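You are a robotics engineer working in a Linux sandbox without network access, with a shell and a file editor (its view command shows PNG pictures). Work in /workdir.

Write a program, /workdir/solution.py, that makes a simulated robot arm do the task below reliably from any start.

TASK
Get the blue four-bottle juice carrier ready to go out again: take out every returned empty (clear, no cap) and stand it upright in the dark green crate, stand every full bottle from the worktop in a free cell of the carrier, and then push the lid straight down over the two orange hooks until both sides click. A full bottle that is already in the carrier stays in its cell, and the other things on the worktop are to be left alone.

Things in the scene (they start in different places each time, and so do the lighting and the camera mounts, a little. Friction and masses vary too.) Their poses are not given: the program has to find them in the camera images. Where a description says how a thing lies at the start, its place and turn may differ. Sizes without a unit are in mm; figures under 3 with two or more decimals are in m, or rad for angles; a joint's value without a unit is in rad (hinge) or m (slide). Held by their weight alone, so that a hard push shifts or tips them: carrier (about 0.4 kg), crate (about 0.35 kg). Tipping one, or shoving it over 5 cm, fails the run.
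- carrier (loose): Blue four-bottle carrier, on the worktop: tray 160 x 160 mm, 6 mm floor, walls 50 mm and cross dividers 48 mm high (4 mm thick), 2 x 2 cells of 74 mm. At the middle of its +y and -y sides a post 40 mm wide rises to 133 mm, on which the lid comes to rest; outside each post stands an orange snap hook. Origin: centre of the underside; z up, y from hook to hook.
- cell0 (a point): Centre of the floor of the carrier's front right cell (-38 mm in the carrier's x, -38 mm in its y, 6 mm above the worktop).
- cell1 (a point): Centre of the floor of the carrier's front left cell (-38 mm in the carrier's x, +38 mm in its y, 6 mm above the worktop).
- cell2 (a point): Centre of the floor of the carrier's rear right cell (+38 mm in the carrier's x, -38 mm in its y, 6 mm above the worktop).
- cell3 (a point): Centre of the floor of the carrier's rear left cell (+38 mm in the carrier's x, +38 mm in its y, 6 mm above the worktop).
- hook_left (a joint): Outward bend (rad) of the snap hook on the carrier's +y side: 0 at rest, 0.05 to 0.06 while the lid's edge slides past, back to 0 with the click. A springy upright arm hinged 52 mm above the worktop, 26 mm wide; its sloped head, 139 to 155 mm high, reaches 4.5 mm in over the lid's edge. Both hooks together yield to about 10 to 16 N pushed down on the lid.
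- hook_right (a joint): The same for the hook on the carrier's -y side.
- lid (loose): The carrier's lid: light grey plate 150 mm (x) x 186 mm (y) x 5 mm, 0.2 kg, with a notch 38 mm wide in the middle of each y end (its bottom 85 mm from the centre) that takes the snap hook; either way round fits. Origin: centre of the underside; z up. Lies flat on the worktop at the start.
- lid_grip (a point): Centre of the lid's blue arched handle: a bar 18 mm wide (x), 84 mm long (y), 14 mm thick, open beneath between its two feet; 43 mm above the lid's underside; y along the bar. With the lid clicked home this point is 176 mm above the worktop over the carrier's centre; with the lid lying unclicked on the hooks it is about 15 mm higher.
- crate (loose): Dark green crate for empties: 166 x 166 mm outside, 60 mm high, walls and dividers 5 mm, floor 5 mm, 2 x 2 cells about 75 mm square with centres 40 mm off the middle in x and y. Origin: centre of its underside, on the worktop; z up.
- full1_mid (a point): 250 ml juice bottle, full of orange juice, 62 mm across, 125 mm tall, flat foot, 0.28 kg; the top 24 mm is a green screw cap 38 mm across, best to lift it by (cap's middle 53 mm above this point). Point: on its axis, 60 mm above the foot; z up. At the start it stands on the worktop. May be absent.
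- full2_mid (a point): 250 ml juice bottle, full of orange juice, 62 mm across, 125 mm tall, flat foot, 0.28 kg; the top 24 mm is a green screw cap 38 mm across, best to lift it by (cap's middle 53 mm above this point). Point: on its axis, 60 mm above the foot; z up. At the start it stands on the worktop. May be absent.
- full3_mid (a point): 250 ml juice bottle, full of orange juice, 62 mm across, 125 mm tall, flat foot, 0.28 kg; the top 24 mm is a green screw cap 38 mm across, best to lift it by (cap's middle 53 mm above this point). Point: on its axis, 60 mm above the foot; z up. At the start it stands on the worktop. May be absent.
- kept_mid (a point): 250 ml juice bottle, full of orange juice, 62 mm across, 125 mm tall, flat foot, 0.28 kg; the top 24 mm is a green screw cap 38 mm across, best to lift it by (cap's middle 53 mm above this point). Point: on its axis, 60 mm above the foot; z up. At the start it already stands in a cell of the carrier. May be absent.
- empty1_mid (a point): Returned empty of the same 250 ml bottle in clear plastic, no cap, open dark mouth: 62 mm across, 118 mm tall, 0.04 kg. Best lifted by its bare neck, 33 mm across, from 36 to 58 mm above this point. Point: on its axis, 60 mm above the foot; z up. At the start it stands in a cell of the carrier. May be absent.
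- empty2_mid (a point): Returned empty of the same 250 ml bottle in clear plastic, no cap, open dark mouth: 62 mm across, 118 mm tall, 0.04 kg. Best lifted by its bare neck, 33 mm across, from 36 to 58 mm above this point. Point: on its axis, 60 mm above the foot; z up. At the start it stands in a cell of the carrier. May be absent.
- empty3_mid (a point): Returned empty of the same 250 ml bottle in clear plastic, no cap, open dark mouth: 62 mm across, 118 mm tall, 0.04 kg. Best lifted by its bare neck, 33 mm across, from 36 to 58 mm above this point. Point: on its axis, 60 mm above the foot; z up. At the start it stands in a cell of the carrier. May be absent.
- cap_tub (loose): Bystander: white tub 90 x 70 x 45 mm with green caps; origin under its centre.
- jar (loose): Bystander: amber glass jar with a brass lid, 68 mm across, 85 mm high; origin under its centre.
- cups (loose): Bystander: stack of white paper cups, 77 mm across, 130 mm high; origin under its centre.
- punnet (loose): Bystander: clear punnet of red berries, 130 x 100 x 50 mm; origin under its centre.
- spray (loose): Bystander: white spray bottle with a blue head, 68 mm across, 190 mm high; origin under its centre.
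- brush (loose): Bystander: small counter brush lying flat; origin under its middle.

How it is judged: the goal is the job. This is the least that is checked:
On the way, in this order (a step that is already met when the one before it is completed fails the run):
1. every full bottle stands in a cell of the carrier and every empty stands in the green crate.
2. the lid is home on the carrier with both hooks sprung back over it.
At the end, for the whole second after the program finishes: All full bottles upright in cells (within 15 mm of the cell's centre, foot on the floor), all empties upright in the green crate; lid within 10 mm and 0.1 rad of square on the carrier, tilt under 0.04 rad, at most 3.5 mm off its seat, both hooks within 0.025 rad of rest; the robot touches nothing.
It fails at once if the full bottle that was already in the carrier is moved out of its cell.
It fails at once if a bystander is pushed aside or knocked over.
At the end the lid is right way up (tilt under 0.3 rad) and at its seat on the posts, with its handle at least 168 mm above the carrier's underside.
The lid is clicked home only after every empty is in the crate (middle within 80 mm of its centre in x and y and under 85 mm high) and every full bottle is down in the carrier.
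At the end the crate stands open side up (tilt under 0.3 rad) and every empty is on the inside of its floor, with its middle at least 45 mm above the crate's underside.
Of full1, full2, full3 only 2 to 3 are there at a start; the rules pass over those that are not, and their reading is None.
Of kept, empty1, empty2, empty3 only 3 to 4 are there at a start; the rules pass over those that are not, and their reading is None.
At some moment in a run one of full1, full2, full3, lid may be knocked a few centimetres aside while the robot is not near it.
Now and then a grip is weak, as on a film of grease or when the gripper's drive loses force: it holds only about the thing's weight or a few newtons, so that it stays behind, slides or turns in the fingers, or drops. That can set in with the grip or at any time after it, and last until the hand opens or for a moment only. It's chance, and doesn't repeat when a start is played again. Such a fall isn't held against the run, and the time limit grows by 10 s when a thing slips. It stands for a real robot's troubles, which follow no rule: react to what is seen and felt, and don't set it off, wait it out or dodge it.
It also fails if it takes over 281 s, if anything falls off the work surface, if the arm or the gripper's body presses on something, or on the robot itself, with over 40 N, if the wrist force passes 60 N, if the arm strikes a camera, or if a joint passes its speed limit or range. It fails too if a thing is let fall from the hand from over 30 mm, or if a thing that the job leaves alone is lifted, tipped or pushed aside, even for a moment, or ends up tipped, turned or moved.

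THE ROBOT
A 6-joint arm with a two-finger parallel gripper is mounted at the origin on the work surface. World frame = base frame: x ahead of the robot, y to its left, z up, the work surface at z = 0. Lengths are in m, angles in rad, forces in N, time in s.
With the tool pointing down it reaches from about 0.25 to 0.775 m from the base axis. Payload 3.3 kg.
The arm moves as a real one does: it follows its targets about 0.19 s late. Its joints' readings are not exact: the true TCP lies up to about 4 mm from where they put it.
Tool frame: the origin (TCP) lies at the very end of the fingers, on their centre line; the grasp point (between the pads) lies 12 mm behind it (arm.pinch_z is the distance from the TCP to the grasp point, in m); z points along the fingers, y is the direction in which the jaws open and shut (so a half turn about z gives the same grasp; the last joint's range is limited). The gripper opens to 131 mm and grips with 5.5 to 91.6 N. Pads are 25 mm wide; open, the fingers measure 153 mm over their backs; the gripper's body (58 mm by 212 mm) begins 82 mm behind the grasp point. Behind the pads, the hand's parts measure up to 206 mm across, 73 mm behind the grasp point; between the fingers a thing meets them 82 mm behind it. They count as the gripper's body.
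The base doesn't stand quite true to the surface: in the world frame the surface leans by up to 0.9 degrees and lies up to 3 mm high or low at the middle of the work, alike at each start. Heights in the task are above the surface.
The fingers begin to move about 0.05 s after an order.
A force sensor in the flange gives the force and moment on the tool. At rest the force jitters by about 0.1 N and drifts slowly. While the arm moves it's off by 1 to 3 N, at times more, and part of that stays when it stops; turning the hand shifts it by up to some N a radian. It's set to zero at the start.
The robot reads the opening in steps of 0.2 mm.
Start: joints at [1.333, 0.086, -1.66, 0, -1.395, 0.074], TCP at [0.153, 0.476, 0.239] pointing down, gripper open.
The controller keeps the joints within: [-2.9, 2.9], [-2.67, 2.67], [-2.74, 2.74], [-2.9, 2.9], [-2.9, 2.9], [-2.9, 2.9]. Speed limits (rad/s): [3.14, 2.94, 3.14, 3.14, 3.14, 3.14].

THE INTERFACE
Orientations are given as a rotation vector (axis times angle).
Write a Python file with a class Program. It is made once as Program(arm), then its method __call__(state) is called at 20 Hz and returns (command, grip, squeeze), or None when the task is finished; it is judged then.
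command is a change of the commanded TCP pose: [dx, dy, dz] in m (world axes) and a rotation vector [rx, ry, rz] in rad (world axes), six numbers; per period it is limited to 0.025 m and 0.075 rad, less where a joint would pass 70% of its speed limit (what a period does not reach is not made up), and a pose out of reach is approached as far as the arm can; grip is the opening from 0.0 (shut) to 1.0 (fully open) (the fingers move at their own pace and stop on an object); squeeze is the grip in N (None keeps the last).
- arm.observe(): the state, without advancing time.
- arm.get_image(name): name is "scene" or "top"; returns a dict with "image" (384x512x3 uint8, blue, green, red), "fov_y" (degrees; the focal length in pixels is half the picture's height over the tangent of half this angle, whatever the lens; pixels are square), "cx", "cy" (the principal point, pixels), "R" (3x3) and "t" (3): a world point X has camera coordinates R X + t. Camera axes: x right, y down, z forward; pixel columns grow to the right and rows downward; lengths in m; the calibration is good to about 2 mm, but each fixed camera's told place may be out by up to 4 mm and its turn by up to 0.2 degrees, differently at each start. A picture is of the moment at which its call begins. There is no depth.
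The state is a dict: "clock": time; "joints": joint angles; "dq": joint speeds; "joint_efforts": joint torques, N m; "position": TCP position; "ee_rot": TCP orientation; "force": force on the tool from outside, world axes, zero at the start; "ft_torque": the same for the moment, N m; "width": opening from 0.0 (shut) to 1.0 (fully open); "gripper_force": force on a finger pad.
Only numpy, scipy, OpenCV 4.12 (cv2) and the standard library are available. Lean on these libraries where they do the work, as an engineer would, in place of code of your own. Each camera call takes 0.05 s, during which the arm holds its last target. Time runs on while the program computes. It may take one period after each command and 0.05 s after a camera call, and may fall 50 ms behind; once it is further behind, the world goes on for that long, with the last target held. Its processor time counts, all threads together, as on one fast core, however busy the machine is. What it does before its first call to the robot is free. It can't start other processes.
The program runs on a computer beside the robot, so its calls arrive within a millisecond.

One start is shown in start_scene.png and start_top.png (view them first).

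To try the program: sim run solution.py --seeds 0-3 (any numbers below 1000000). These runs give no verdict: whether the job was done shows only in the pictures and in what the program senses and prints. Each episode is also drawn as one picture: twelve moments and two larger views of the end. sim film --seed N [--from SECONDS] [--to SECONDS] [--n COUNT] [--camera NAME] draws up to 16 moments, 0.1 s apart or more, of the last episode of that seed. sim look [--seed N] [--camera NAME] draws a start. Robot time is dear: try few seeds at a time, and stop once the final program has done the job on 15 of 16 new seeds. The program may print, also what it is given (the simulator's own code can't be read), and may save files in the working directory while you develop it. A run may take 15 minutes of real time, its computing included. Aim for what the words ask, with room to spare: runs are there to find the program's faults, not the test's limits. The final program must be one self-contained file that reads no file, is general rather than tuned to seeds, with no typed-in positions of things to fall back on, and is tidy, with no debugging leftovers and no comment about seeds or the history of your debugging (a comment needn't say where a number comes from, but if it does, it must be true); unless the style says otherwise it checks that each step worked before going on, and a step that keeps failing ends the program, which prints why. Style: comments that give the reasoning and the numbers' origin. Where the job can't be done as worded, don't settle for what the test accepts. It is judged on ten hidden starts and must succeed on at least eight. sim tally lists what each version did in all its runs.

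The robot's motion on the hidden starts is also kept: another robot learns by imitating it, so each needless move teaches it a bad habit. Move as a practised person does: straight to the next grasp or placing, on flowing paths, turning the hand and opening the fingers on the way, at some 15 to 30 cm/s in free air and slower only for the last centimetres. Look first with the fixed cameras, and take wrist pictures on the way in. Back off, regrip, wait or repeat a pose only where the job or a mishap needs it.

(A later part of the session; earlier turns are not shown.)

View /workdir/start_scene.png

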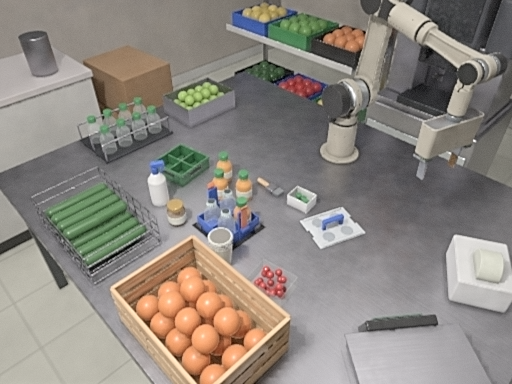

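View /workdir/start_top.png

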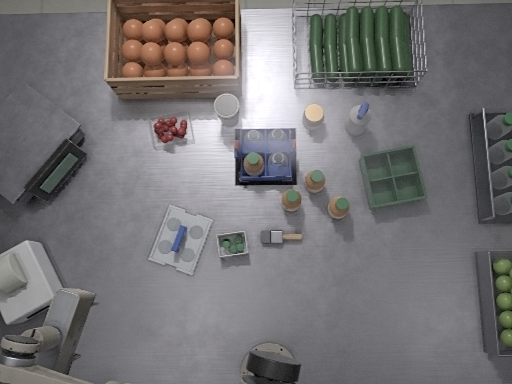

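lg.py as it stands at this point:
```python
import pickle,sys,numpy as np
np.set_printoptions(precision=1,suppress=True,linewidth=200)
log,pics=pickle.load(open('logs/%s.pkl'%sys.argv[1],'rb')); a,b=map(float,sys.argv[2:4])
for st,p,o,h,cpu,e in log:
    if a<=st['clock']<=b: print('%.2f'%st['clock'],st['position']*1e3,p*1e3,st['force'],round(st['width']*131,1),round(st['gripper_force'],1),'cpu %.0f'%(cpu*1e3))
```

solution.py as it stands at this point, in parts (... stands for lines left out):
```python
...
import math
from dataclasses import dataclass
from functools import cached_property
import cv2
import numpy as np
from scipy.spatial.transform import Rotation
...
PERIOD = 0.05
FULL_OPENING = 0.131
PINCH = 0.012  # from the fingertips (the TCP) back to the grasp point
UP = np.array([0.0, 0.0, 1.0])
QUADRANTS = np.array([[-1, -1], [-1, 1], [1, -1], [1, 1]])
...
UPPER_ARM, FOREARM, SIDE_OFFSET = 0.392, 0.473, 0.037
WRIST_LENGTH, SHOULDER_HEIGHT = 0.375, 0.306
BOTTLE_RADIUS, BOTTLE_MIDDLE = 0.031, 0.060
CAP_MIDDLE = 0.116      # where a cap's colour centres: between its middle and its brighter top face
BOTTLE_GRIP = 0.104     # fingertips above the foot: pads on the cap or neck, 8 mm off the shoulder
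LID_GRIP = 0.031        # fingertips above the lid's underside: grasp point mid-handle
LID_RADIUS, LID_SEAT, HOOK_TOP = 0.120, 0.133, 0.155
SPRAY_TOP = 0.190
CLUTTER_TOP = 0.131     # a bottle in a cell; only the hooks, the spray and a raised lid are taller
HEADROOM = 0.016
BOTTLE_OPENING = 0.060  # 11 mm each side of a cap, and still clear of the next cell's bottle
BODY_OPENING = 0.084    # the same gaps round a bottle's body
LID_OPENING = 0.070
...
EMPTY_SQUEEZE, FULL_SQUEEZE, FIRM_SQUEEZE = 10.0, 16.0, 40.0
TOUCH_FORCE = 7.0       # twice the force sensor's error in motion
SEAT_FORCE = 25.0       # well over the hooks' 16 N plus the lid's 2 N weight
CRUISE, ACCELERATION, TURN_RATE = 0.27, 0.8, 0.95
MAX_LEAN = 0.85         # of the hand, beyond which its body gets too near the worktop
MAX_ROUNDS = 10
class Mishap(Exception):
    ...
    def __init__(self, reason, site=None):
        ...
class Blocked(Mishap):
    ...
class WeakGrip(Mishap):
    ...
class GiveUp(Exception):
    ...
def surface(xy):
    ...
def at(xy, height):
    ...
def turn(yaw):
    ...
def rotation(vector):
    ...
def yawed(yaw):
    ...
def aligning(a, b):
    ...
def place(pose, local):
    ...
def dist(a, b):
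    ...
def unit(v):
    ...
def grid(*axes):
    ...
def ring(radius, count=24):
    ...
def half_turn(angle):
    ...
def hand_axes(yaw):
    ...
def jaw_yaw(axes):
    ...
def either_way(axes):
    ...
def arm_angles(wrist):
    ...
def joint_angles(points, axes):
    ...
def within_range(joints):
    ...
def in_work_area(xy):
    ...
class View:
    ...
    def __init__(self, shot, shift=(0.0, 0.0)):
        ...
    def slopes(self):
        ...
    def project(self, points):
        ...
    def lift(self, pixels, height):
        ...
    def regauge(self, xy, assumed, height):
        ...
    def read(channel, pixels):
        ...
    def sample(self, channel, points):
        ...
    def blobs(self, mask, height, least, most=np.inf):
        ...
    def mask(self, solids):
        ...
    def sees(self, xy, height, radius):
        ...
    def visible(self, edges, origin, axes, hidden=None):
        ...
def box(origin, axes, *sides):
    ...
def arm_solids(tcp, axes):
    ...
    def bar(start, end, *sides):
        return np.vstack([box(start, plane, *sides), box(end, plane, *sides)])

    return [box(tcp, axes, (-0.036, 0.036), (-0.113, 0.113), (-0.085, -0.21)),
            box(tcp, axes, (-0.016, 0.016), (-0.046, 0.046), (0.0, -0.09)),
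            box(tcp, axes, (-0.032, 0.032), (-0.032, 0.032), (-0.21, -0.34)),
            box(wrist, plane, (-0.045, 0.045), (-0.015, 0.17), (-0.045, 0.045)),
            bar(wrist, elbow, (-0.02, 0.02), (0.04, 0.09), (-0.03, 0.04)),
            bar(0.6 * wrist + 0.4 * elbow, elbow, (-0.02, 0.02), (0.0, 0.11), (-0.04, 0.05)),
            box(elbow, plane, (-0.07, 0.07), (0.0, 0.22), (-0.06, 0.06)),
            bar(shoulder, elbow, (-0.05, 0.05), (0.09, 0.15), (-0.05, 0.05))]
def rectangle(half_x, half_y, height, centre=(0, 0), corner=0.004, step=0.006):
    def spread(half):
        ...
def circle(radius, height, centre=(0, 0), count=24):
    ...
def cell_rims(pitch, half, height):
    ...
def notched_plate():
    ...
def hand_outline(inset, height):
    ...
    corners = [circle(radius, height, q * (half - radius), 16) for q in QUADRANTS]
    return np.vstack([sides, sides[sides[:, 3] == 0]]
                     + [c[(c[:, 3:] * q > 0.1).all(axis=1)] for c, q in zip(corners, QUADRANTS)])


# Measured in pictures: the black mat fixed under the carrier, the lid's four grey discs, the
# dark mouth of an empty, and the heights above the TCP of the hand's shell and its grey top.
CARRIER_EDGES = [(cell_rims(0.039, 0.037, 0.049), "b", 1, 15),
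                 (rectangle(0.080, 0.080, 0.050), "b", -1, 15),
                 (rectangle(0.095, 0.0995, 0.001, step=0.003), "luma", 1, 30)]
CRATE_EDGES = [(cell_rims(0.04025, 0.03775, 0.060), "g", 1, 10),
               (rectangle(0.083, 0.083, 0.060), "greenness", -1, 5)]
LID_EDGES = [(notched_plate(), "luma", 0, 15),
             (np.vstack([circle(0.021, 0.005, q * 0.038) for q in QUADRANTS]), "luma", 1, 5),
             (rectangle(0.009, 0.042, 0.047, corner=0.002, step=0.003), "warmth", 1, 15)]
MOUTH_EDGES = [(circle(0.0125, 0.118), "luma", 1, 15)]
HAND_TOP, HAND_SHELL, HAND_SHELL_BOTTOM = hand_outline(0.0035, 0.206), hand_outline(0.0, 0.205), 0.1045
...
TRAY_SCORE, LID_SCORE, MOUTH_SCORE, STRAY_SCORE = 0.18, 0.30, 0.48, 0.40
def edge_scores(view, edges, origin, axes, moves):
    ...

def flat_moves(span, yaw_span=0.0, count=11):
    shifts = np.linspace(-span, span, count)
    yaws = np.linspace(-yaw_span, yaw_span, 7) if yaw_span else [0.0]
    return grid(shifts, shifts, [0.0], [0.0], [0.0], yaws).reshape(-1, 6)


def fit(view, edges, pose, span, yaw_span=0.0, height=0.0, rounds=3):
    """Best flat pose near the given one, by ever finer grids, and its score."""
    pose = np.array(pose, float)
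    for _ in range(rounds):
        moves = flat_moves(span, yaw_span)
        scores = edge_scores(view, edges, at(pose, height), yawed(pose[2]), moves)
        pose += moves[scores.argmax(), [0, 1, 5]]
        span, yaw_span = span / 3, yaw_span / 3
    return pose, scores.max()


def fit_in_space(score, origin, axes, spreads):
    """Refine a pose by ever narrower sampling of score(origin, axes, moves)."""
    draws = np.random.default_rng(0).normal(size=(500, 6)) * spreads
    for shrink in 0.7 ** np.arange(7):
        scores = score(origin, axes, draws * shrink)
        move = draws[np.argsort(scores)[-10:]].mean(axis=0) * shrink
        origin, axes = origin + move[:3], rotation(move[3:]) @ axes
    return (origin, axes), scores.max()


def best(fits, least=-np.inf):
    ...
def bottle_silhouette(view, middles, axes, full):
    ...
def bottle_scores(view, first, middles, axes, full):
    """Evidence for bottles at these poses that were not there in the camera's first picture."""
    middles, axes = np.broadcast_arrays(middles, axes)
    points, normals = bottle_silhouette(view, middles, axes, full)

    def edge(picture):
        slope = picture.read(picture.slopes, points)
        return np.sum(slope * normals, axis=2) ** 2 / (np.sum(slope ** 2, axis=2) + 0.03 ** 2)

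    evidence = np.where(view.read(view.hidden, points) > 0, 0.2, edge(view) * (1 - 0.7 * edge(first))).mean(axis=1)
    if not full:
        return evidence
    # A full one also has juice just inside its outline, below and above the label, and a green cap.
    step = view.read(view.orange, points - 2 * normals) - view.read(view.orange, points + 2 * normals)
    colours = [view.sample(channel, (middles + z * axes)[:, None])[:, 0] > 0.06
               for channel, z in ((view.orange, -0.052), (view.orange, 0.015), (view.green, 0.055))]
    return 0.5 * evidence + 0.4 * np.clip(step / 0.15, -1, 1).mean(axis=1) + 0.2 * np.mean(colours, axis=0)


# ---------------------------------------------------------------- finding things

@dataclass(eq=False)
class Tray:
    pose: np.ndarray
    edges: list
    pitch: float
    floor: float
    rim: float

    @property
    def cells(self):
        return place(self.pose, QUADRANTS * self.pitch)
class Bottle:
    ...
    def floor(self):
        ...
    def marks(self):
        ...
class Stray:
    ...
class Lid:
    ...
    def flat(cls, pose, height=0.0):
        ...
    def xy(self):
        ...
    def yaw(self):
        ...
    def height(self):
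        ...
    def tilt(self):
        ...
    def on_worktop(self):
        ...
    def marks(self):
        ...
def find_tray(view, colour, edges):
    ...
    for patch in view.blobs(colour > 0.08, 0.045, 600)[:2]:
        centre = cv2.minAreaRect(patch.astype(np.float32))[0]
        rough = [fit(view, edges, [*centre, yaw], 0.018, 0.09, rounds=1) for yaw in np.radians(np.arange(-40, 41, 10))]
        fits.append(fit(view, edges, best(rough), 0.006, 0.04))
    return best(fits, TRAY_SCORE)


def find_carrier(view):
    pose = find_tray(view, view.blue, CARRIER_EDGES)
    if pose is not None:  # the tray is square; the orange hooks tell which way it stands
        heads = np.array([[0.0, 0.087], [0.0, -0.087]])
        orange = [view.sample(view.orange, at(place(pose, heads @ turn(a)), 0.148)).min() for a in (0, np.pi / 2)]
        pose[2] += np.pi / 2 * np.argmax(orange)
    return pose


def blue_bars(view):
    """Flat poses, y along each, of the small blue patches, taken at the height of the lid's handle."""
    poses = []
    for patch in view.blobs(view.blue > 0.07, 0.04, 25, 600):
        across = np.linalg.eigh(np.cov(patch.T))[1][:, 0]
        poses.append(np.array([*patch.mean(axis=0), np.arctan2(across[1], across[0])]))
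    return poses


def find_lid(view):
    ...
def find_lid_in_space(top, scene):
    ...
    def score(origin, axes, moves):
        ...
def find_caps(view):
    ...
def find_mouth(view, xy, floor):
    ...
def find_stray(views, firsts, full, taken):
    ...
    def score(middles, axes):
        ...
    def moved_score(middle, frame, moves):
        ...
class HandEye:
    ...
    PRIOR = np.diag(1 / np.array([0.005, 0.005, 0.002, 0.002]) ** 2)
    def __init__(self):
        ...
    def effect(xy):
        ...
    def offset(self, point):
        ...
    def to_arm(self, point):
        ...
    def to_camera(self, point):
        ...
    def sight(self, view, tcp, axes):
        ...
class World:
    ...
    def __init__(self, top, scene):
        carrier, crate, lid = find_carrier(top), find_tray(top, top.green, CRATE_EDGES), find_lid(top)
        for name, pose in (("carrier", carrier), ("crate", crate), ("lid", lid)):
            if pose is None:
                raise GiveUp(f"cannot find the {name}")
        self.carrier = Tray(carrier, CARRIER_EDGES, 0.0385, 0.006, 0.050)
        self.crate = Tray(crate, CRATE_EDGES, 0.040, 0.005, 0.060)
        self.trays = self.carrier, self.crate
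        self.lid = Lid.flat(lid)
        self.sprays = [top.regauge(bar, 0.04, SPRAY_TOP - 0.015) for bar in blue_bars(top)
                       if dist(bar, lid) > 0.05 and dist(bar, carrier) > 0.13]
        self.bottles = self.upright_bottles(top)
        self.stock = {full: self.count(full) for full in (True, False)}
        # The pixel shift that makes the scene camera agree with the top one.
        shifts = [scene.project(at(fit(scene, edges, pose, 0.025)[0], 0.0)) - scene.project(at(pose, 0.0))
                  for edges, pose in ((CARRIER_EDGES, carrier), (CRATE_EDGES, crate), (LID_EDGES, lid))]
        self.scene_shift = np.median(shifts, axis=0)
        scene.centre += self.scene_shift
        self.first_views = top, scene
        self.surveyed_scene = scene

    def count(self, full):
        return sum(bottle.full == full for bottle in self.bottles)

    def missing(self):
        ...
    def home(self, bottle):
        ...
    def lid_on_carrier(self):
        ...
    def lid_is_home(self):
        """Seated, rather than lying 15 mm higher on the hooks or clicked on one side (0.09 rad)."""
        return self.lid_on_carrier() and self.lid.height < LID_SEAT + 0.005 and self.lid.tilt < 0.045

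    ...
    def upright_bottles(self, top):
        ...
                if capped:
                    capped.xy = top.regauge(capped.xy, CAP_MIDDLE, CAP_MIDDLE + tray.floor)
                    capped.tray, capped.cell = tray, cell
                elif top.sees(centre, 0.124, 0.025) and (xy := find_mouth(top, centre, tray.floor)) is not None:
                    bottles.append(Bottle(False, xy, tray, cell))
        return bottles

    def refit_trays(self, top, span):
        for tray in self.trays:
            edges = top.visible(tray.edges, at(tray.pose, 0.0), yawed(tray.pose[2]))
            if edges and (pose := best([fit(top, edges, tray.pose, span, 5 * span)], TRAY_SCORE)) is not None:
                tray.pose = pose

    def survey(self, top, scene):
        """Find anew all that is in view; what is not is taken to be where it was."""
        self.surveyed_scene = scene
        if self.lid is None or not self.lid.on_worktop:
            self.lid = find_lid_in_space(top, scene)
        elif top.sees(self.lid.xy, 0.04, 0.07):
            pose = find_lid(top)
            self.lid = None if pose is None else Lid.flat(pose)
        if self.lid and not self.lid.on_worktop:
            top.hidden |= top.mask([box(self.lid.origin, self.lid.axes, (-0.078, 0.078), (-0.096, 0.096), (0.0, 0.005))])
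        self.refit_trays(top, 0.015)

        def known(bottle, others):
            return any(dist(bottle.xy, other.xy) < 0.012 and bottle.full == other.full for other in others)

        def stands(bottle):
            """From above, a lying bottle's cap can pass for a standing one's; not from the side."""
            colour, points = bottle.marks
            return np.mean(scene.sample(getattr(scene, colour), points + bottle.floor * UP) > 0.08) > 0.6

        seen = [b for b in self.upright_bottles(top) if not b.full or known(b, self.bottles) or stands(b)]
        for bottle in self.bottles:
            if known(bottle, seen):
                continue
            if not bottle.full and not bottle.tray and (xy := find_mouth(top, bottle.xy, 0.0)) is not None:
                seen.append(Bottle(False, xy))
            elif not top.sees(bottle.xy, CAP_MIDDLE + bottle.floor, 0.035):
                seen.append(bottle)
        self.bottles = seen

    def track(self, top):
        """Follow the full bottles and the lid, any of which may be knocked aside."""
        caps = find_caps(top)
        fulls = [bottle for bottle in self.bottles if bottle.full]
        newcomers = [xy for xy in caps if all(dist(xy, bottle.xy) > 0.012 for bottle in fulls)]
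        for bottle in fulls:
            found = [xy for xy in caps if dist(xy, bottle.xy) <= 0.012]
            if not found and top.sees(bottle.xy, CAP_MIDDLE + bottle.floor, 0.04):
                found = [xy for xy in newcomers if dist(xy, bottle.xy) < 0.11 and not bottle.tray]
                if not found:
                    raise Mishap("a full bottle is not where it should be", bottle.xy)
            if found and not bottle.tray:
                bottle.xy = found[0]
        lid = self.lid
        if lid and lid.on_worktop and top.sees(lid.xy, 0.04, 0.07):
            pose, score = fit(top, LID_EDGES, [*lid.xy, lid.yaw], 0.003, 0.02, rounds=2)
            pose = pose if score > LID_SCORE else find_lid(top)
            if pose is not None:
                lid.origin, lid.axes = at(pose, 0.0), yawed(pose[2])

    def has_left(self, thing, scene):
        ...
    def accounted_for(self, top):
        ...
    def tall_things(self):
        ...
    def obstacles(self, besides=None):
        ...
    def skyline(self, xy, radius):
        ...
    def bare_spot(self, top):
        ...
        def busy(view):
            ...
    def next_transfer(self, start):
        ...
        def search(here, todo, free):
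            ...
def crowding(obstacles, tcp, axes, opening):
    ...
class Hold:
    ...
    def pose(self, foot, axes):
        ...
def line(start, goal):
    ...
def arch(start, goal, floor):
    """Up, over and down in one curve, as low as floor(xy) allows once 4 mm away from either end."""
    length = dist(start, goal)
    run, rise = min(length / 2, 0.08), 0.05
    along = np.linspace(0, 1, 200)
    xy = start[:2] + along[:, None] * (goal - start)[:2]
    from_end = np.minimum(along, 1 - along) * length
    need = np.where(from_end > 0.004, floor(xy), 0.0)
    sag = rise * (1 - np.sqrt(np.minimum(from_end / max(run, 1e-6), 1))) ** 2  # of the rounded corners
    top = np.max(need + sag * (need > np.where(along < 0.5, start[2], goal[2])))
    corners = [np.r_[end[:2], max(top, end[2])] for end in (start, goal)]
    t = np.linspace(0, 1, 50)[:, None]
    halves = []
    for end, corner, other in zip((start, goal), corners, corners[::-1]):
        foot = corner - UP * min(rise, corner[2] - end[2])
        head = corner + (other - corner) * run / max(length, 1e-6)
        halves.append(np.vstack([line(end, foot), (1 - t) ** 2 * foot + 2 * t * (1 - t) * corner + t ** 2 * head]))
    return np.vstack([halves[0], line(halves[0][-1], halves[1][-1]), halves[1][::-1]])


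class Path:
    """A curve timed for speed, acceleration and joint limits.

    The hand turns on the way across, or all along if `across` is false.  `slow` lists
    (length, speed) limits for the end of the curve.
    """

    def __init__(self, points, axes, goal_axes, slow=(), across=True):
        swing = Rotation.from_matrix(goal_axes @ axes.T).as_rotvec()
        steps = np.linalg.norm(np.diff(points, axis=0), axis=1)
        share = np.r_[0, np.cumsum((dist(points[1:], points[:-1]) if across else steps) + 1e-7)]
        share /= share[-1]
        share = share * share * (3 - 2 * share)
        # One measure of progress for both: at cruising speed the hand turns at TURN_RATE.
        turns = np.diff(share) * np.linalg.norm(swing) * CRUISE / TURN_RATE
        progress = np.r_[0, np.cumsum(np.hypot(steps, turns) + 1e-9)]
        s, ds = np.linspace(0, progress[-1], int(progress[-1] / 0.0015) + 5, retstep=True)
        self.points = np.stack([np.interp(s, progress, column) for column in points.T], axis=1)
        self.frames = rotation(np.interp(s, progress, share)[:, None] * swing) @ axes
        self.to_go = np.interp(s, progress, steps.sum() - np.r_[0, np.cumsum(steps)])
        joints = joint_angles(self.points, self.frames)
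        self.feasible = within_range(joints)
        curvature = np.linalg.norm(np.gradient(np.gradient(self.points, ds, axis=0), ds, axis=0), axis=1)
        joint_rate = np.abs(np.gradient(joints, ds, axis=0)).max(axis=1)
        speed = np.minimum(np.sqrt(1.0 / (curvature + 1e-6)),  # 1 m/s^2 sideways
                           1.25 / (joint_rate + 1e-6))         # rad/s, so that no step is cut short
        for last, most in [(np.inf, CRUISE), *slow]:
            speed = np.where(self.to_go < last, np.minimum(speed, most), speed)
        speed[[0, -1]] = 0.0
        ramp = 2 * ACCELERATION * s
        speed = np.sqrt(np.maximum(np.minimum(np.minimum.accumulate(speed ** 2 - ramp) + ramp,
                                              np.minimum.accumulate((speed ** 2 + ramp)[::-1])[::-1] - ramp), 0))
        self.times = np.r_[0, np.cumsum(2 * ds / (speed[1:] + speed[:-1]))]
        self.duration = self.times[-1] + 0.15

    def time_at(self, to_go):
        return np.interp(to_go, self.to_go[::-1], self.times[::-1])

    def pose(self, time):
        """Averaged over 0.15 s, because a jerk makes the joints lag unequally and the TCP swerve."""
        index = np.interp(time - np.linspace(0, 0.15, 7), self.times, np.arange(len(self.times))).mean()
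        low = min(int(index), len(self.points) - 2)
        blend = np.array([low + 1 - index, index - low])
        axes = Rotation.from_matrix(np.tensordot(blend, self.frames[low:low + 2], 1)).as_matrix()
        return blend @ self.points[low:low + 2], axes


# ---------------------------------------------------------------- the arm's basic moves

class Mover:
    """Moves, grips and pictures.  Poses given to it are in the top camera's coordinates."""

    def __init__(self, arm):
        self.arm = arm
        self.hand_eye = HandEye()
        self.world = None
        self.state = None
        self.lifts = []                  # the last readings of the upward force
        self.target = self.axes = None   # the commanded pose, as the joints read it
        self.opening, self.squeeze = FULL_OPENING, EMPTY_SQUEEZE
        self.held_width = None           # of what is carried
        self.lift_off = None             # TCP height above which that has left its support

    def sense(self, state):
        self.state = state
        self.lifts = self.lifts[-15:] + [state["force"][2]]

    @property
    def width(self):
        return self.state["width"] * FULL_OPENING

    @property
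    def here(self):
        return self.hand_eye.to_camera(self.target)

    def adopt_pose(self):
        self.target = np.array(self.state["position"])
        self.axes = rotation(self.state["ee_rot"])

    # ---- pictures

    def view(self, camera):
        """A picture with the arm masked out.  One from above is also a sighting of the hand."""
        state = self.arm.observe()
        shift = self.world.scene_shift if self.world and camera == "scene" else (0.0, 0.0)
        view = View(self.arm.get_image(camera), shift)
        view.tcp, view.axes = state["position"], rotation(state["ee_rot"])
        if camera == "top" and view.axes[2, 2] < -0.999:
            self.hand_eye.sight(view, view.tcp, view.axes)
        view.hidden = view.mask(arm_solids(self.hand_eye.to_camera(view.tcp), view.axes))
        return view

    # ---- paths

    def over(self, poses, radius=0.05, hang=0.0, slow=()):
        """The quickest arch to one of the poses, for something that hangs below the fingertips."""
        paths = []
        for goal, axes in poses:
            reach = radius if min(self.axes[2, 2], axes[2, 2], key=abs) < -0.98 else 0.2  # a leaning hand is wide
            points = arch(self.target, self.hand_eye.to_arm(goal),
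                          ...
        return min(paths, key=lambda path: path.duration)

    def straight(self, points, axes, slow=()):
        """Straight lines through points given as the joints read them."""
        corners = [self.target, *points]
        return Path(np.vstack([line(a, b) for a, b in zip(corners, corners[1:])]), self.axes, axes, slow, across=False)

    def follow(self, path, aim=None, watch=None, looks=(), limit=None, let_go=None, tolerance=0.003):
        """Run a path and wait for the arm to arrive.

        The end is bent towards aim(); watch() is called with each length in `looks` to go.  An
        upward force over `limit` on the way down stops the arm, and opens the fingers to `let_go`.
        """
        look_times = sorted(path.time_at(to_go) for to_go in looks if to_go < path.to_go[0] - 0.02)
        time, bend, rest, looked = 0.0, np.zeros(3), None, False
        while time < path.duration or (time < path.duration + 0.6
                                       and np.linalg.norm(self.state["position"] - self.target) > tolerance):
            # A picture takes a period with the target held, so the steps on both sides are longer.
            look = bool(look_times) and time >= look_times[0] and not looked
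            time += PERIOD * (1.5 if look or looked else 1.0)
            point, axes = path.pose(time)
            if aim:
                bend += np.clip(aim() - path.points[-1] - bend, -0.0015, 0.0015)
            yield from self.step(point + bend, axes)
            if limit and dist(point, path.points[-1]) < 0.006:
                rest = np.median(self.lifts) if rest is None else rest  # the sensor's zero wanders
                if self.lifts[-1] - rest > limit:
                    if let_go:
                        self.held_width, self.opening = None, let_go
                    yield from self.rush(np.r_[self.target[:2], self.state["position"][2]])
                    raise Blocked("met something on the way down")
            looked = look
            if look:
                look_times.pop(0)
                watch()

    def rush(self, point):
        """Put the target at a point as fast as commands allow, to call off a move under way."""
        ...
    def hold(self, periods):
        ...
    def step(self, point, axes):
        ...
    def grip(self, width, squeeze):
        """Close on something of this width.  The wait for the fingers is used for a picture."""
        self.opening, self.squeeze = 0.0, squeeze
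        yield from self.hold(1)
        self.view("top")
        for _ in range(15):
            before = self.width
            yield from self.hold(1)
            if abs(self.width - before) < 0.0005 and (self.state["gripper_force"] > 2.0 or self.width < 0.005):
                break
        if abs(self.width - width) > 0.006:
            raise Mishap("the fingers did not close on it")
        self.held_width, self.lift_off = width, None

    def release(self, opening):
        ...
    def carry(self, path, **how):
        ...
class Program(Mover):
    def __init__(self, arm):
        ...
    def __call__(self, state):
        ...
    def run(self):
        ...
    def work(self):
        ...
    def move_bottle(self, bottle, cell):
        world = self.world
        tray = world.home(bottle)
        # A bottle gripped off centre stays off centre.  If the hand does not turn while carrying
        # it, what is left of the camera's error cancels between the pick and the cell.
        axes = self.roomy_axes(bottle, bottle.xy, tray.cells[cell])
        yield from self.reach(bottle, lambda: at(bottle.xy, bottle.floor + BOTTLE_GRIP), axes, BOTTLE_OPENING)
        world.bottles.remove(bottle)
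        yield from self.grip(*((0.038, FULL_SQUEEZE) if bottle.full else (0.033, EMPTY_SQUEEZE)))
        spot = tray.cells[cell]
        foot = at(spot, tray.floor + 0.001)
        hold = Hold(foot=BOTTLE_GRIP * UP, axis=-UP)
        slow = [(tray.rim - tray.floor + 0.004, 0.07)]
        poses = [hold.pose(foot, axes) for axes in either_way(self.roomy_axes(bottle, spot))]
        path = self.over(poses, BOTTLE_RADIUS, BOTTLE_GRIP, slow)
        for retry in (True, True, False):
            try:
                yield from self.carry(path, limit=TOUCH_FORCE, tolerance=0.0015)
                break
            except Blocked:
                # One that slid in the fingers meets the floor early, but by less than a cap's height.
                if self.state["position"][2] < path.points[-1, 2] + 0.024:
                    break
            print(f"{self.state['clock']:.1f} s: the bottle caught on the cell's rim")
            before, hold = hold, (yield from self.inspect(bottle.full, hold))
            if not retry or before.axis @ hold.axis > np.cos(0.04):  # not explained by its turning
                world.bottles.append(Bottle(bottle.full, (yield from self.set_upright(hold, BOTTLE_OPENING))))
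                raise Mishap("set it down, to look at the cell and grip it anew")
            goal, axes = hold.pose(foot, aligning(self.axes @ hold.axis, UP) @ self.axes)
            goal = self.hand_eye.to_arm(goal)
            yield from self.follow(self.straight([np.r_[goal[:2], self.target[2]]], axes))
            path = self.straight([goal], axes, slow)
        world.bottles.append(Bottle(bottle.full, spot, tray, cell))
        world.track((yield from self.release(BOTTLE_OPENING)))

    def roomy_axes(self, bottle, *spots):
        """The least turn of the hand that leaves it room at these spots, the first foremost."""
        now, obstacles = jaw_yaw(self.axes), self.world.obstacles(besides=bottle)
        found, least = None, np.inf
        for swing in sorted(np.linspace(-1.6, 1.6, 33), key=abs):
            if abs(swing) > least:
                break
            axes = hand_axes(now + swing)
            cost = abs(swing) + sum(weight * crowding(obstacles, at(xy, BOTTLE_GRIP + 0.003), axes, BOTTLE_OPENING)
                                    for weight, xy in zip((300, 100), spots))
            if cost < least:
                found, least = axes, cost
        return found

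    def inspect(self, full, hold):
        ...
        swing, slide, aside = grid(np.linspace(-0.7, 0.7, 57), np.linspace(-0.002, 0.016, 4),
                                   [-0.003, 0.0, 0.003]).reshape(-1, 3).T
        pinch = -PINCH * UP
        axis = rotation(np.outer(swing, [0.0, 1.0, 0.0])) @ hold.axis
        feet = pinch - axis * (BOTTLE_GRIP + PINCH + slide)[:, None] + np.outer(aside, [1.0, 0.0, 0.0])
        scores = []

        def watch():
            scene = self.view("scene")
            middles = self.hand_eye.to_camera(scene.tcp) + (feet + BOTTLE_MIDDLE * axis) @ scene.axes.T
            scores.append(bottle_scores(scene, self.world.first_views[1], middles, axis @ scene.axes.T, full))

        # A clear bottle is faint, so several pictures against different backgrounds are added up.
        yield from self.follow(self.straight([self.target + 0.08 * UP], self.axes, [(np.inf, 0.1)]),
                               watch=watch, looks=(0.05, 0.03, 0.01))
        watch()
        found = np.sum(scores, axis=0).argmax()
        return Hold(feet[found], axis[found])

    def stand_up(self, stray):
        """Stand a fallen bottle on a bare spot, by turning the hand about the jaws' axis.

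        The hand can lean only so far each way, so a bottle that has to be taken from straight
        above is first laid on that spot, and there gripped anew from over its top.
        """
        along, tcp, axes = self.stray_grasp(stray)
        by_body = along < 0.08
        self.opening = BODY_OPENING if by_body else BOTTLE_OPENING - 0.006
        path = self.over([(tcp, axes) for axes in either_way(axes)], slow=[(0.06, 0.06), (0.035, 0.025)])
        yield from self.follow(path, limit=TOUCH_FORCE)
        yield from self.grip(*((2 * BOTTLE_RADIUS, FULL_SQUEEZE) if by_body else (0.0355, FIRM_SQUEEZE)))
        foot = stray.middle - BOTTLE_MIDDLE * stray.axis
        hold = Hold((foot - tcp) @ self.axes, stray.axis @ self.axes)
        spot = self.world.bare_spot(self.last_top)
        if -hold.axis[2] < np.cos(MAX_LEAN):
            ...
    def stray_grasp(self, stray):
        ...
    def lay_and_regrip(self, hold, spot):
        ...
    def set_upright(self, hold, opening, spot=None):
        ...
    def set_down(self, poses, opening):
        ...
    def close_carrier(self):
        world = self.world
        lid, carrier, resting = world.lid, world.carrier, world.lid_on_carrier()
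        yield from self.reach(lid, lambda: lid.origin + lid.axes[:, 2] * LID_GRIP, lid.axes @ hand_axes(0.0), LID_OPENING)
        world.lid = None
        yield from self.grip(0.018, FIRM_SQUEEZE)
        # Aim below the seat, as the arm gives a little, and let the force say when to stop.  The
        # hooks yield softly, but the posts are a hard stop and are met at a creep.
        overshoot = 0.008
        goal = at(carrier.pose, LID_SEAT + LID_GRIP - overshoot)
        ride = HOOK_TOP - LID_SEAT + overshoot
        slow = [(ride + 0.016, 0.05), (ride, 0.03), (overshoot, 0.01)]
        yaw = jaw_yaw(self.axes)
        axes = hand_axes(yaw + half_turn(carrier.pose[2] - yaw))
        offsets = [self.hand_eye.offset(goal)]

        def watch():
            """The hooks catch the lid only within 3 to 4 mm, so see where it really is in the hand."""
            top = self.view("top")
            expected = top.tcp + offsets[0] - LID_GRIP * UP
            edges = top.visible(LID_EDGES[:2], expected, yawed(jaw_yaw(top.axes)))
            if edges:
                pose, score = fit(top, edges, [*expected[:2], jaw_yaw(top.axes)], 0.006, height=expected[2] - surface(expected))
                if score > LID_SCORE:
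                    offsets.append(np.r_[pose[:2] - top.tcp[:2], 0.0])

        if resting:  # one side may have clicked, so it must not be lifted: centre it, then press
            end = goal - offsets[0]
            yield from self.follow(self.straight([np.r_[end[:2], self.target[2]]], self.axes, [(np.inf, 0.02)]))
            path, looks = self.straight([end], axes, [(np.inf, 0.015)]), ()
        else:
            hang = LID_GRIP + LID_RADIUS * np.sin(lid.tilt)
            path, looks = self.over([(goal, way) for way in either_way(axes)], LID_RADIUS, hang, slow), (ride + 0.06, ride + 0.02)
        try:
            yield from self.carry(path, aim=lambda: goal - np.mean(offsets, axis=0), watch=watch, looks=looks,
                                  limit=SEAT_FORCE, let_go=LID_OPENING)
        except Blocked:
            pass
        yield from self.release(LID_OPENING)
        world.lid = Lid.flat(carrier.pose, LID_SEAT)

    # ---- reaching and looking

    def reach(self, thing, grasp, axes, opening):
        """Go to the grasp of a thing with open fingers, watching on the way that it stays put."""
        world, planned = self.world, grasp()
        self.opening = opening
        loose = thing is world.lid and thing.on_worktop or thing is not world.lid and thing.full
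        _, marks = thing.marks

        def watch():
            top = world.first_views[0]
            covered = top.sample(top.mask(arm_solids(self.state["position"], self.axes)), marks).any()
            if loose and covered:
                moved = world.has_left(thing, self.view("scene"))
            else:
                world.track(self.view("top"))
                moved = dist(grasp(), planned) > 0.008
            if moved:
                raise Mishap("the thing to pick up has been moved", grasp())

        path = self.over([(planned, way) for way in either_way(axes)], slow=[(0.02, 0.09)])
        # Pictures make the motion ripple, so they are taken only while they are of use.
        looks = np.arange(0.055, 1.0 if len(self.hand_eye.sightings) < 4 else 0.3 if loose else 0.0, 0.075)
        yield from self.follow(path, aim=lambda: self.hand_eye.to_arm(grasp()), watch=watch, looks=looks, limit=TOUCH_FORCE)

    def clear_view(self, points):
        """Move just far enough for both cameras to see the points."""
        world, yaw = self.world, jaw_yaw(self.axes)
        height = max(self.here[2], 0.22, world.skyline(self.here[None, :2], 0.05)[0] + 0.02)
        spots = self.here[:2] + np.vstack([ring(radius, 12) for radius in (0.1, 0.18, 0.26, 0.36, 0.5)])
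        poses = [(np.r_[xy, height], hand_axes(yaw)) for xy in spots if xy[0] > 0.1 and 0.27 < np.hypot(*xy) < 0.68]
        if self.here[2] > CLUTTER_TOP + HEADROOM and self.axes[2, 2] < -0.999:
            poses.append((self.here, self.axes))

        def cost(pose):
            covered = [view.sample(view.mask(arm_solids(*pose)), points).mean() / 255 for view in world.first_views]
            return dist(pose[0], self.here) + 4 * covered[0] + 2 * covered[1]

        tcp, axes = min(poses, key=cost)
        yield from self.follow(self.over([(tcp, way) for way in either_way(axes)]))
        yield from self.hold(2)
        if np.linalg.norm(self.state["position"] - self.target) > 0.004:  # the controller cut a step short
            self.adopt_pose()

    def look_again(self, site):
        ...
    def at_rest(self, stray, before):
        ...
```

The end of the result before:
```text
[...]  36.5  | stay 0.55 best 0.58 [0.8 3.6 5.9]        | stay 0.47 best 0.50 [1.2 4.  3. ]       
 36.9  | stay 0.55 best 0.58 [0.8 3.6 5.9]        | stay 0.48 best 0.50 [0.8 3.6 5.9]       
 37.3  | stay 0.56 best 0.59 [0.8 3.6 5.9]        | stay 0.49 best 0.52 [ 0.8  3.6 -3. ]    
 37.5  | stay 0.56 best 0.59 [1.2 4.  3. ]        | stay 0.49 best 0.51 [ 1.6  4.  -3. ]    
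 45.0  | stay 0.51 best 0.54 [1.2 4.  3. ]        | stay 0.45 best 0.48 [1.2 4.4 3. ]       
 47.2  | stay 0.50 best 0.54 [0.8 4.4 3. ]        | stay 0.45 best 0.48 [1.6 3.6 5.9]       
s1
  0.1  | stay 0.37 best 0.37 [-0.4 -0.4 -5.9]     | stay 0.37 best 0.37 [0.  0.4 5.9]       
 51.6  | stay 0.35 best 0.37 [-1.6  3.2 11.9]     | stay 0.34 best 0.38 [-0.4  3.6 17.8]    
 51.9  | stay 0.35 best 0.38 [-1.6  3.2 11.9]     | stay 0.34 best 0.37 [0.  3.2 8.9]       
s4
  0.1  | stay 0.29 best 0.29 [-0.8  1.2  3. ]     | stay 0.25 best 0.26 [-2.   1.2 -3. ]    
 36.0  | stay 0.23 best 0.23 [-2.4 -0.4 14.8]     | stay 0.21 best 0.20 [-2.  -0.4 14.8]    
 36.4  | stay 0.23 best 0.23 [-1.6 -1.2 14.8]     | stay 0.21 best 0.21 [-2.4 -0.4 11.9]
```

```bash
cd /workdir && cp solution.py v2.py && cat > ed.py <<'E'
def edit(pairs,path='solution.py'):
    s=open(path).read()
    for a,b in pairs:
        assert s.count(a)==1,(s.count(a),a)
        s=s.replace(a,b)
    open(path,'w').write(s)
def between(a,b,new,path='solution.py'):
    s=open(path).read(); assert s.count(a)==1,(s.count(a),a); i=s.index(a); j=s.index(b,i)
    open(path,'w').write(s[:i]+new+s[j:])
E
python - <<'E'
from ed import *
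edit([
('(-0.045, 0.045), (-0.015, 0.17), (-0.045, 0.045))','(-0.04, 0.04), (-0.015, 0.14), (-0.04, 0.04))'),
('(-0.05, 0.05), (0.09, 0.15), (-0.05, 0.05))','(-0.05, 0.05), (0.10, 0.17), (-0.05, 0.05))'),
('''CARRIER_EDGES = [(cell_rims(0.039, 0.037, 0.049), "b", 1, 15),
                 (rectangle(0.080, 0.080, 0.050), "b", -1, 15),
                 (rectangle(0.095, 0.0995, 0.001, step=0.003), "luma", 1, 30)]''',
'''MAT = rectangle(0.095, 0.0995, 0.001, step=0.003)
CARRIER_EDGES = [(cell_rims(0.039, 0.037, 0.049), "b", 1, 15),
                 (rectangle(0.080, 0.080, 0.050), "b", -1, 15),
                 (MAT, "luma", 1, 30)]'''),
('''def fit(view, edges, pose, span, yaw_span=0.0, height=0.0, rounds=3):''','''def fit(view, edges, pose, span, yaw_span=0.0, height=0.0, rounds=3):'''),
('''        moves = flat_moves(span, yaw_span)
''','''        moves = flat_moves(span, yaw_span, max(11, 1 + 2 * round(span / 0.0036)))  # steps of about a pixel at most
'''),
('''    pose: np.ndarray
    edges: list
''','''    pose: np.ndarray
    score: float  # of its edges in the first picture
    edges: list
'''),
('''def find_carrier(view):
    pose = find_tray''','''def near_mat_edges(view, pose):
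    """The two sides of the carrier's mat that face a low camera; nothing in the carrier hides them."""
    eye = (view.eye[:2] - pose[:2]) @ turn(pose[2])
    return [(MAT[np.sum(MAT[:, 3:] * (eye - MAT[:, :2]), axis=1) > 0], "luma", 1, 30)]


def find_carrier(view):
    pose = find_tray'''),
('''def blue_bars(view):
    """Flat poses, y along each, of the small blue patches, taken at the height of the lid's handle."""
    poses = []
    for patch in view.blobs(view.blue > 0.07, 0.04, 25, 600):''','''def blue_bars(view, height=0.04):
    """Flat poses, y along each, of the small blue patches: the lid's handle and the spray's head."""
    poses = []
    for patch in view.blobs(view.blue > 0.07, height, 25, 600):'''),
('''        self.carrier = Tray(carrier, CARRIER_EDGES, 0.0385, 0.006, 0.050)
        self.crate = Tray(crate, CRATE_EDGES, 0.040, 0.005, 0.060)
''','''        self.carrier = Tray(carrier, score_at(top, CARRIER_EDGES, carrier), CARRIER_EDGES, 0.0385, 0.006, 0.050)
        self.crate = Tray(crate, score_at(top, CRATE_EDGES, crate), CRATE_EDGES, 0.040, 0.005, 0.060)
'''),
('''        self.sprays = [top.regauge(bar, 0.04, SPRAY_TOP - 0.015) for bar in blue_bars(top)
                       if dist(bar, lid) > 0.05 and dist(bar, carrier) > 0.13]
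''','''        self.sprays = [bar[:2] for bar in blue_bars(top, SPRAY_TOP - 0.015)
                       if dist(bar, lid) > 0.09 and dist(bar, carrier) > 0.14]
'''),
('''        self.scene_shift = np.median(shifts, axis=0)
        scene.centre += self.scene_shift
''','''        self.scene_shift = np.median(shifts, axis=0)
        scene.centre += self.scene_shift
        # It is trimmed to agree best at the carrier, which that camera keeps watch on.
        mat, _ = fit(scene, near_mat_edges(scene, carrier), carrier, 0.003)
        trim = scene.project(at(mat, 0.0)) - scene.project(at(carrier, 0.0))
        self.scene_shift += trim
        scene.centre += trim
'''),
('''def fit_in_space(''','''def score_at(view, edges, pose):
    return fit(view, edges, pose, 0.0007, 0.008, rounds=1)[1]


def fit_in_space('''),
('''        """Seated, rather than lying 15 mm higher on the hooks or clicked on one side (0.09 rad)."""
        return self.lid_on_carrier() and self.lid.height < LID_SEAT + 0.005 and self.lid.tilt < 0.045
''','''        """Both notches nearer their seats than the 15 mm higher at which they lie on the hooks."""
        return self.lid_on_carrier() and self.lid.height + 0.085 * abs(self.lid.axes[2, 1]) < LID_SEAT + 0.007
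'''),
('''        if self.lid and not self.lid.on_worktop:
            top.hidden |= top.mask([box(self.lid.origin, self.lid.axes, (-0.078, 0.078), (-0.096, 0.096), (0.0, 0.005))])
        self.refit_trays(top, 0.015)
''','''        self.track_trays(top)
        self.track_carrier(scene)
'''),
('''        """Follow the full bottles and the lid, any of which may be knocked aside."""
        caps = find_caps(top)
        fulls = [bottle for bottle in self.bottles if bottle.full]
        newcomers = [xy for xy in caps if all(dist(xy, bottle.xy) > 0.012 for bottle in fulls)]
        for bottle in fulls:
            found = [xy for xy in caps if dist(xy, bottle.xy) <= 0.012]
''','''        """Follow the full bottles and the lid, any of which may be knocked aside and drag a tray along."""
        self.track_trays(top)
        caps = find_caps(top)
        fulls = [bottle for bottle in self.bottles if bottle.full]
        newcomers = [xy for xy in caps if all(dist(xy, bottle.xy) > 0.016 for bottle in fulls)]
        for bottle in fulls:
            found = [xy for xy in caps if dist(xy, bottle.xy) <= 0.016]
'''),
('''any(dist(bottle.xy, other.xy) < 0.012 and''','''any(dist(bottle.xy, other.xy) < 0.016 and'''),
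# following
('''    def follow(self, path, aim=None, watch=None, looks=(), limit=None, let_go=None, tolerance=0.003):
        """Run a path and wait for the arm to arrive.

        The end is bent towards aim(); watch() is called with each length in `looks` to go.  An
        upward force over `limit` on the way down stops the arm, and opens the fingers to `let_go`.
        """''','''    def follow(self, path, aim=None, replan=None, watch=None, looks=(), limit=None, let_go=None, tolerance=0.003):
        """Run a path and wait for the arm to arrive.

        watch() is called with each length in `looks` to go.  The end is bent towards aim(), or the
        path is replaced by replan() if that is far off.  An upward force over `limit` on the way
        down stops the arm, and opens the fingers to `let_go`.
        """'''),
('''                look_times.pop(0)
                watch()
''','''                look_times.pop(0)
                watch()
                if replan and np.linalg.norm(aim() - path.points[-1] - bend) > 0.009:
                    path, time, bend, look_times = replan(), 0.0, np.zeros(3), []
'''),
('''        yield from self.hold(1)
        self.view("top")
        for _ in range(15):''','''        yield from self.hold(1)
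        self.world.track_trays(self.view("top"))
        for _ in range(15):'''),
('''    # ---- paths

    def over(''','''    def watch_carrier(self):
        """Update the carrier's pose from the scene camera, past the arm and whatever the hand holds."""
        scene = self.view("scene")
        if self.held_width:
            scene.hidden |= scene.mask([box(scene.tcp, scene.axes, (-0.1, 0.1), (-0.085, 0.085), (0.0, 0.11))])
        self.world.track_carrier(scene)

    # ---- paths

    def over('''),
])
between('    def refit_trays(','    def survey(','''    def refit(self, tray, view, edges, least):
        """Move a tray and its bottles to where its edges fit clearly better, if anywhere near."""
        pose, score = fit(view, edges, tray.pose, 0.036, 0.12, rounds=4)
        if score > max(least, score_at(view, edges, tray.pose) + 0.015):
            for bottle in self.bottles:
                if bottle.tray is tray:
                    bottle.xy = place(pose, (bottle.xy - tray.pose[:2]) @ turn(tray.pose[2]))
            tray.pose = pose

    def track_trays(self, top):
        """From above, where filling a tray costs its edges up to a quarter of their score."""
        if self.lid and not self.lid.on_worktop:
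            top.hidden |= top.mask([box(self.lid.origin, self.lid.axes, (-0.078, 0.078), (-0.096, 0.096), (0.0, 0.005))])
        for tray in self.trays:
            edges = top.visible(tray.edges, at(tray.pose, 0.0), yawed(tray.pose[2]))
            if edges and score_at(top, edges, tray.pose) < 0.7 * tray.score:
                self.refit(tray, top, edges, 0.7 * tray.score)

    def track_carrier(self, scene):
        """From the side, which shows a shift of 2 mm even with the hand overhead."""
        pose = self.carrier.pose
        edges = near_mat_edges(scene, pose)
        shown = scene.visible(edges, at(pose, 0.0), yawed(pose[2]))
        if shown and len(shown[0][0]) > 0.75 * len(edges[0][0]):
            self.refit(self.carrier, scene, shown, 0.8 * self.mat_score)

''')
edit([('''        mat, _ = fit(scene, near''','''        mat, self.mat_score = fit(scene, near''')])
between('        spot = tray.cells[cell]\n','    def roomy_axes(','''        hold = Hold(foot=BOTTLE_GRIP * UP, axis=-UP)
        slow = [(tray.rim - tray.floor + 0.004, 0.07)]

        def foot():
            return at(tray.cells[cell], tray.floor + 0.001)

        def plan():
            poses = [hold.pose(foot(), axes) for axes in either_way(self.roomy_axes(bottle, tray.cells[cell]))]
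            return self.over(poses, BOTTLE_RADIUS, BOTTLE_GRIP, slow)

        path = plan()
        guidance = dict(aim=lambda: self.hand_eye.to_arm(foot() + BOTTLE_GRIP * UP), replan=plan,
                        watch=self.watch_carrier, looks=[0.2] if bottle.full else [])
        for retry in (True, True, False):
            try:
                yield from self.carry(path, limit=TOUCH_FORCE, tolerance=0.0015, **guidance)
                break
            except Blocked:
                # One that slid in the fingers meets the floor early, but by less than a cap's height.
                if self.state["position"][2] < path.points[-1, 2] + 0.024:
                    break
            print(f"{self.state['clock']:.1f} s: the bottle caught on the cell's rim")
            before, hold = hold, (yield from self.inspect(bottle.full, hold))
            if not retry or before.axis @ hold.axis > np.cos(0.04):  # not explained by its turning
                world.bottles.append(Bottle(bottle.full, (yield from self.set_upright(hold, BOTTLE_OPENING))))
                raise Mishap("set it down, to look at the cell and grip it anew")
            goal, axes = hold.pose(foot(), aligning(self.axes @ hold.axis, UP) @ self.axes)
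            goal = self.hand_eye.to_arm(goal)
            yield from self.follow(self.straight([np.r_[goal[:2], self.target[2]]], axes))
            path, guidance = self.straight([goal], axes, slow), {}
        world.bottles.append(Bottle(bottle.full, tray.cells[cell], tray, cell))
        world.track((yield from self.release(BOTTLE_OPENING)))

''')
between('        overshoot = 0.008\n','        yield from self.release(LID_OPENING)','''        overshoot = 0.008
        ride = HOOK_TOP - LID_SEAT + overshoot
        slow = [(ride + 0.016, 0.05), (ride, 0.03), (overshoot, 0.01)]

        def goal():
            return at(carrier.pose, LID_SEAT + LID_GRIP - overshoot)

        def square():
            yaw = jaw_yaw(self.axes)
            return hand_axes(yaw + half_turn(carrier.pose[2] - yaw))

        def plan():
            hang = LID_GRIP + LID_RADIUS * np.sin(lid.tilt)
            return self.over([(goal(), axes) for axes in either_way(square())], LID_RADIUS, hang, slow)

        def sight_lid():
            """The hooks catch the lid only within 3 to 4 mm, so see where it really is in the hand."""
            top = self.view("top")
            expected = top.tcp + offsets[0] - LID_GRIP * UP
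            edges = top.visible(LID_EDGES[:2], expected, yawed(jaw_yaw(top.axes)))
            if edges:
                pose, score = fit(top, edges, [*expected[:2], jaw_yaw(top.axes)], 0.006, height=expected[2] - surface(expected))
                if score > LID_SCORE:
                    offsets.append(np.r_[pose[:2] - top.tcp[:2], 0.0])

        def watch():
            self.watch_carrier() if dist(self.target, carrier.pose) > 0.075 else sight_lid()

        offsets = [self.hand_eye.offset(goal())]
        if resting:  # one side may have clicked, so it must not be lifted: centre it, then press
            end = goal() - offsets[0]
            yield from self.follow(self.straight([np.r_[end[:2], self.target[2]]], self.axes, [(np.inf, 0.02)]))
            path, guidance = self.straight([end], square(), [(np.inf, 0.015)]), {}
        else:
            path, guidance = plan(), dict(aim=lambda: goal() - np.mean(offsets, axis=0), replan=plan, watch=watch,
                                          looks=ride + np.array([0.12, 0.06, 0.02]))
        try:
            yield from self.carry(path, limit=SEAT_FORCE, let_go=LID_OPENING, **guidance)
        except Blocked:
            pass
''')
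between('        def watch():\n            top = world.first_views[0]','    def clear_view(','''        def watch():
            top = world.first_views[0]
            covered = top.sample(top.mask(arm_solids(self.state["position"], self.axes)), marks).any()
            if not loose and calibrated:
                self.watch_carrier()
            elif not (loose and covered):
                world.track(self.view("top"))
            elif world.has_left(thing, self.view("scene")):
                raise Mishap("the thing to pick up has been moved", grasp())
            if loose and dist(grasp(), planned) > 0.008:  # it may still be sliding
                raise Mishap("the thing to pick up has been moved", grasp())

        def plan():
            return self.over([(grasp(), way) for way in either_way(axes)], slow=[(0.02, 0.09)])

        # Pictures make the motion ripple, so they are taken only while they are of use.
        looks = np.arange(0.055, 1.0, 0.075)
        if calibrated:
            looks = looks[:4] if loose else looks[1:2]
        yield from self.follow(plan(), aim=lambda: self.hand_eye.to_arm(grasp()), replan=plan, watch=watch, looks=looks,
                               limit=TOUCH_FORCE)

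''')
edit([('''        loose = thing is world.lid and thing.on_worktop or thing is not world.lid and thing.full
''','''        loose = thing.on_worktop if thing is world.lid else thing.full
        calibrated = len(self.hand_eye.sightings) >= 4
''')])
E
cat > t20.py <<'E'
from solution import *
import pickle,sys,time,glob,v as vv
np.set_printoptions(precision=1,suppress=True,linewidth=200)
def V(p,shift=(0,0)):
    v=View(p[2],shift); v.hidden=v.mask(arm_solids(p[1]['position'],rotation(p[1]['ee_rot']))); return v
rng=np.random.default_rng(0)
for t in sys.argv[1:]:
    log,pics=pickle.load(open('logs/%s.pkl'%t,'rb')); w=World(V(pics[0]),V(pics[1])); P=w.carrier.pose.copy(); Q=w.crate.pose.copy()
    print(t,w.sprays,w.mat_score,w.carrier.score,w.crate.score); T=0
    for p in pics[2:-8]:
        v=V(p,w.scene_shift if p[0]=='scene' else (0,0)); a,b=w.carrier.pose.copy(),w.crate.pose.copy(); t0=time.time()
        w.track_carrier(v) if p[0]=='scene' else w.track_trays(v); T=max(T,time.time()-t0)
        if (a!=w.carrier.pose).any() or (b!=w.crate.pose).any(): print('  ',p[0],'%.1f'%p[1]['clock'],(w.carrier.pose-P)*1e3,(w.crate.pose-Q)*1e3)
    errs=[]; P=w.carrier.pose.copy(); v=V(pics[-1],w.scene_shift)
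    for k in range(8):
        w.carrier.pose=P+rng.uniform(-1,1,3)*[.025,.025,.1]; w.track_carrier(v); errs.append(dist(w.carrier.pose,P)*1e3)
    print('   max %.0f ms'%(T*1e3),np.array(errs))
E
python t20.py s0 s3 s6 s7 s1 s4 s8 s9
```

```text
s0 [array([ 0.7, -0.3])] 0.46575817 0.4000901 0.47732696
   max 18 ms [0.1 0.2 0.2 0.2 0.4 0.5 0.3 0.3]
s3 [array([ 0.7, -0.3])] 0.36591107 0.4435859 0.51553
   max 41 ms [0.3 0.4 0.5 0.9 0.9 0.8 1.  0.4]
s6 [array([ 0.7, -0.3])] 0.55638844 0.36076063 0.41393822
   top 18.4 [0. 0. 0.] [-3.1 -5.6 -1.5]
   top 20.0 [0. 0. 0.] [ -1.5  -0.3 -11.9]
   scene 20.6 [0.3 3.3 4.4] [ -1.5  -0.3 -11.9]
   max 23 ms [0.4 0.4 0.3 0.6 0.3 0.8 0.6 0.5]
s7 [array([ 0.7, -0.4])] 0.44882995 0.51038307 0.4937275
   top 32.7 [-8.  -3.9 -7.4] [0. 0. 0.]
   max 59 ms [0.6 0.8 0.9 0.8 0.5 0.8 0.8 0.6]
s1 [array([ 0.7, -0.3])] 0.3616246 0.30355933 0.45062837
   top 41.6 [-2.   2.5 11.9] [0. 0. 0.]
   max 75 ms [1.  0.7 1.3 1.  1.2 0.7 1.  1.2]
s4 [array([ 0.7, -0.4])] 0.291112 0.3506555 0.5678015
   max 10 ms [ 8.5  1.2 23.8 11.4  1.6 16.5 23.9 18. ]
s8 [array([ 0.7, -0.3])] 0.33570838 0.3290933 0.45926046
   max 42 ms [1.1 0.7 1.  0.9 1.1 1.  1.1 0.9]
s9 [array([ 0.7, -0.3])] 0.48441675 0.29778555 0.4805104
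   max 14 ms [1.1 0.9 1.  1.1 0.7 0.9 0.9 1.1]
```

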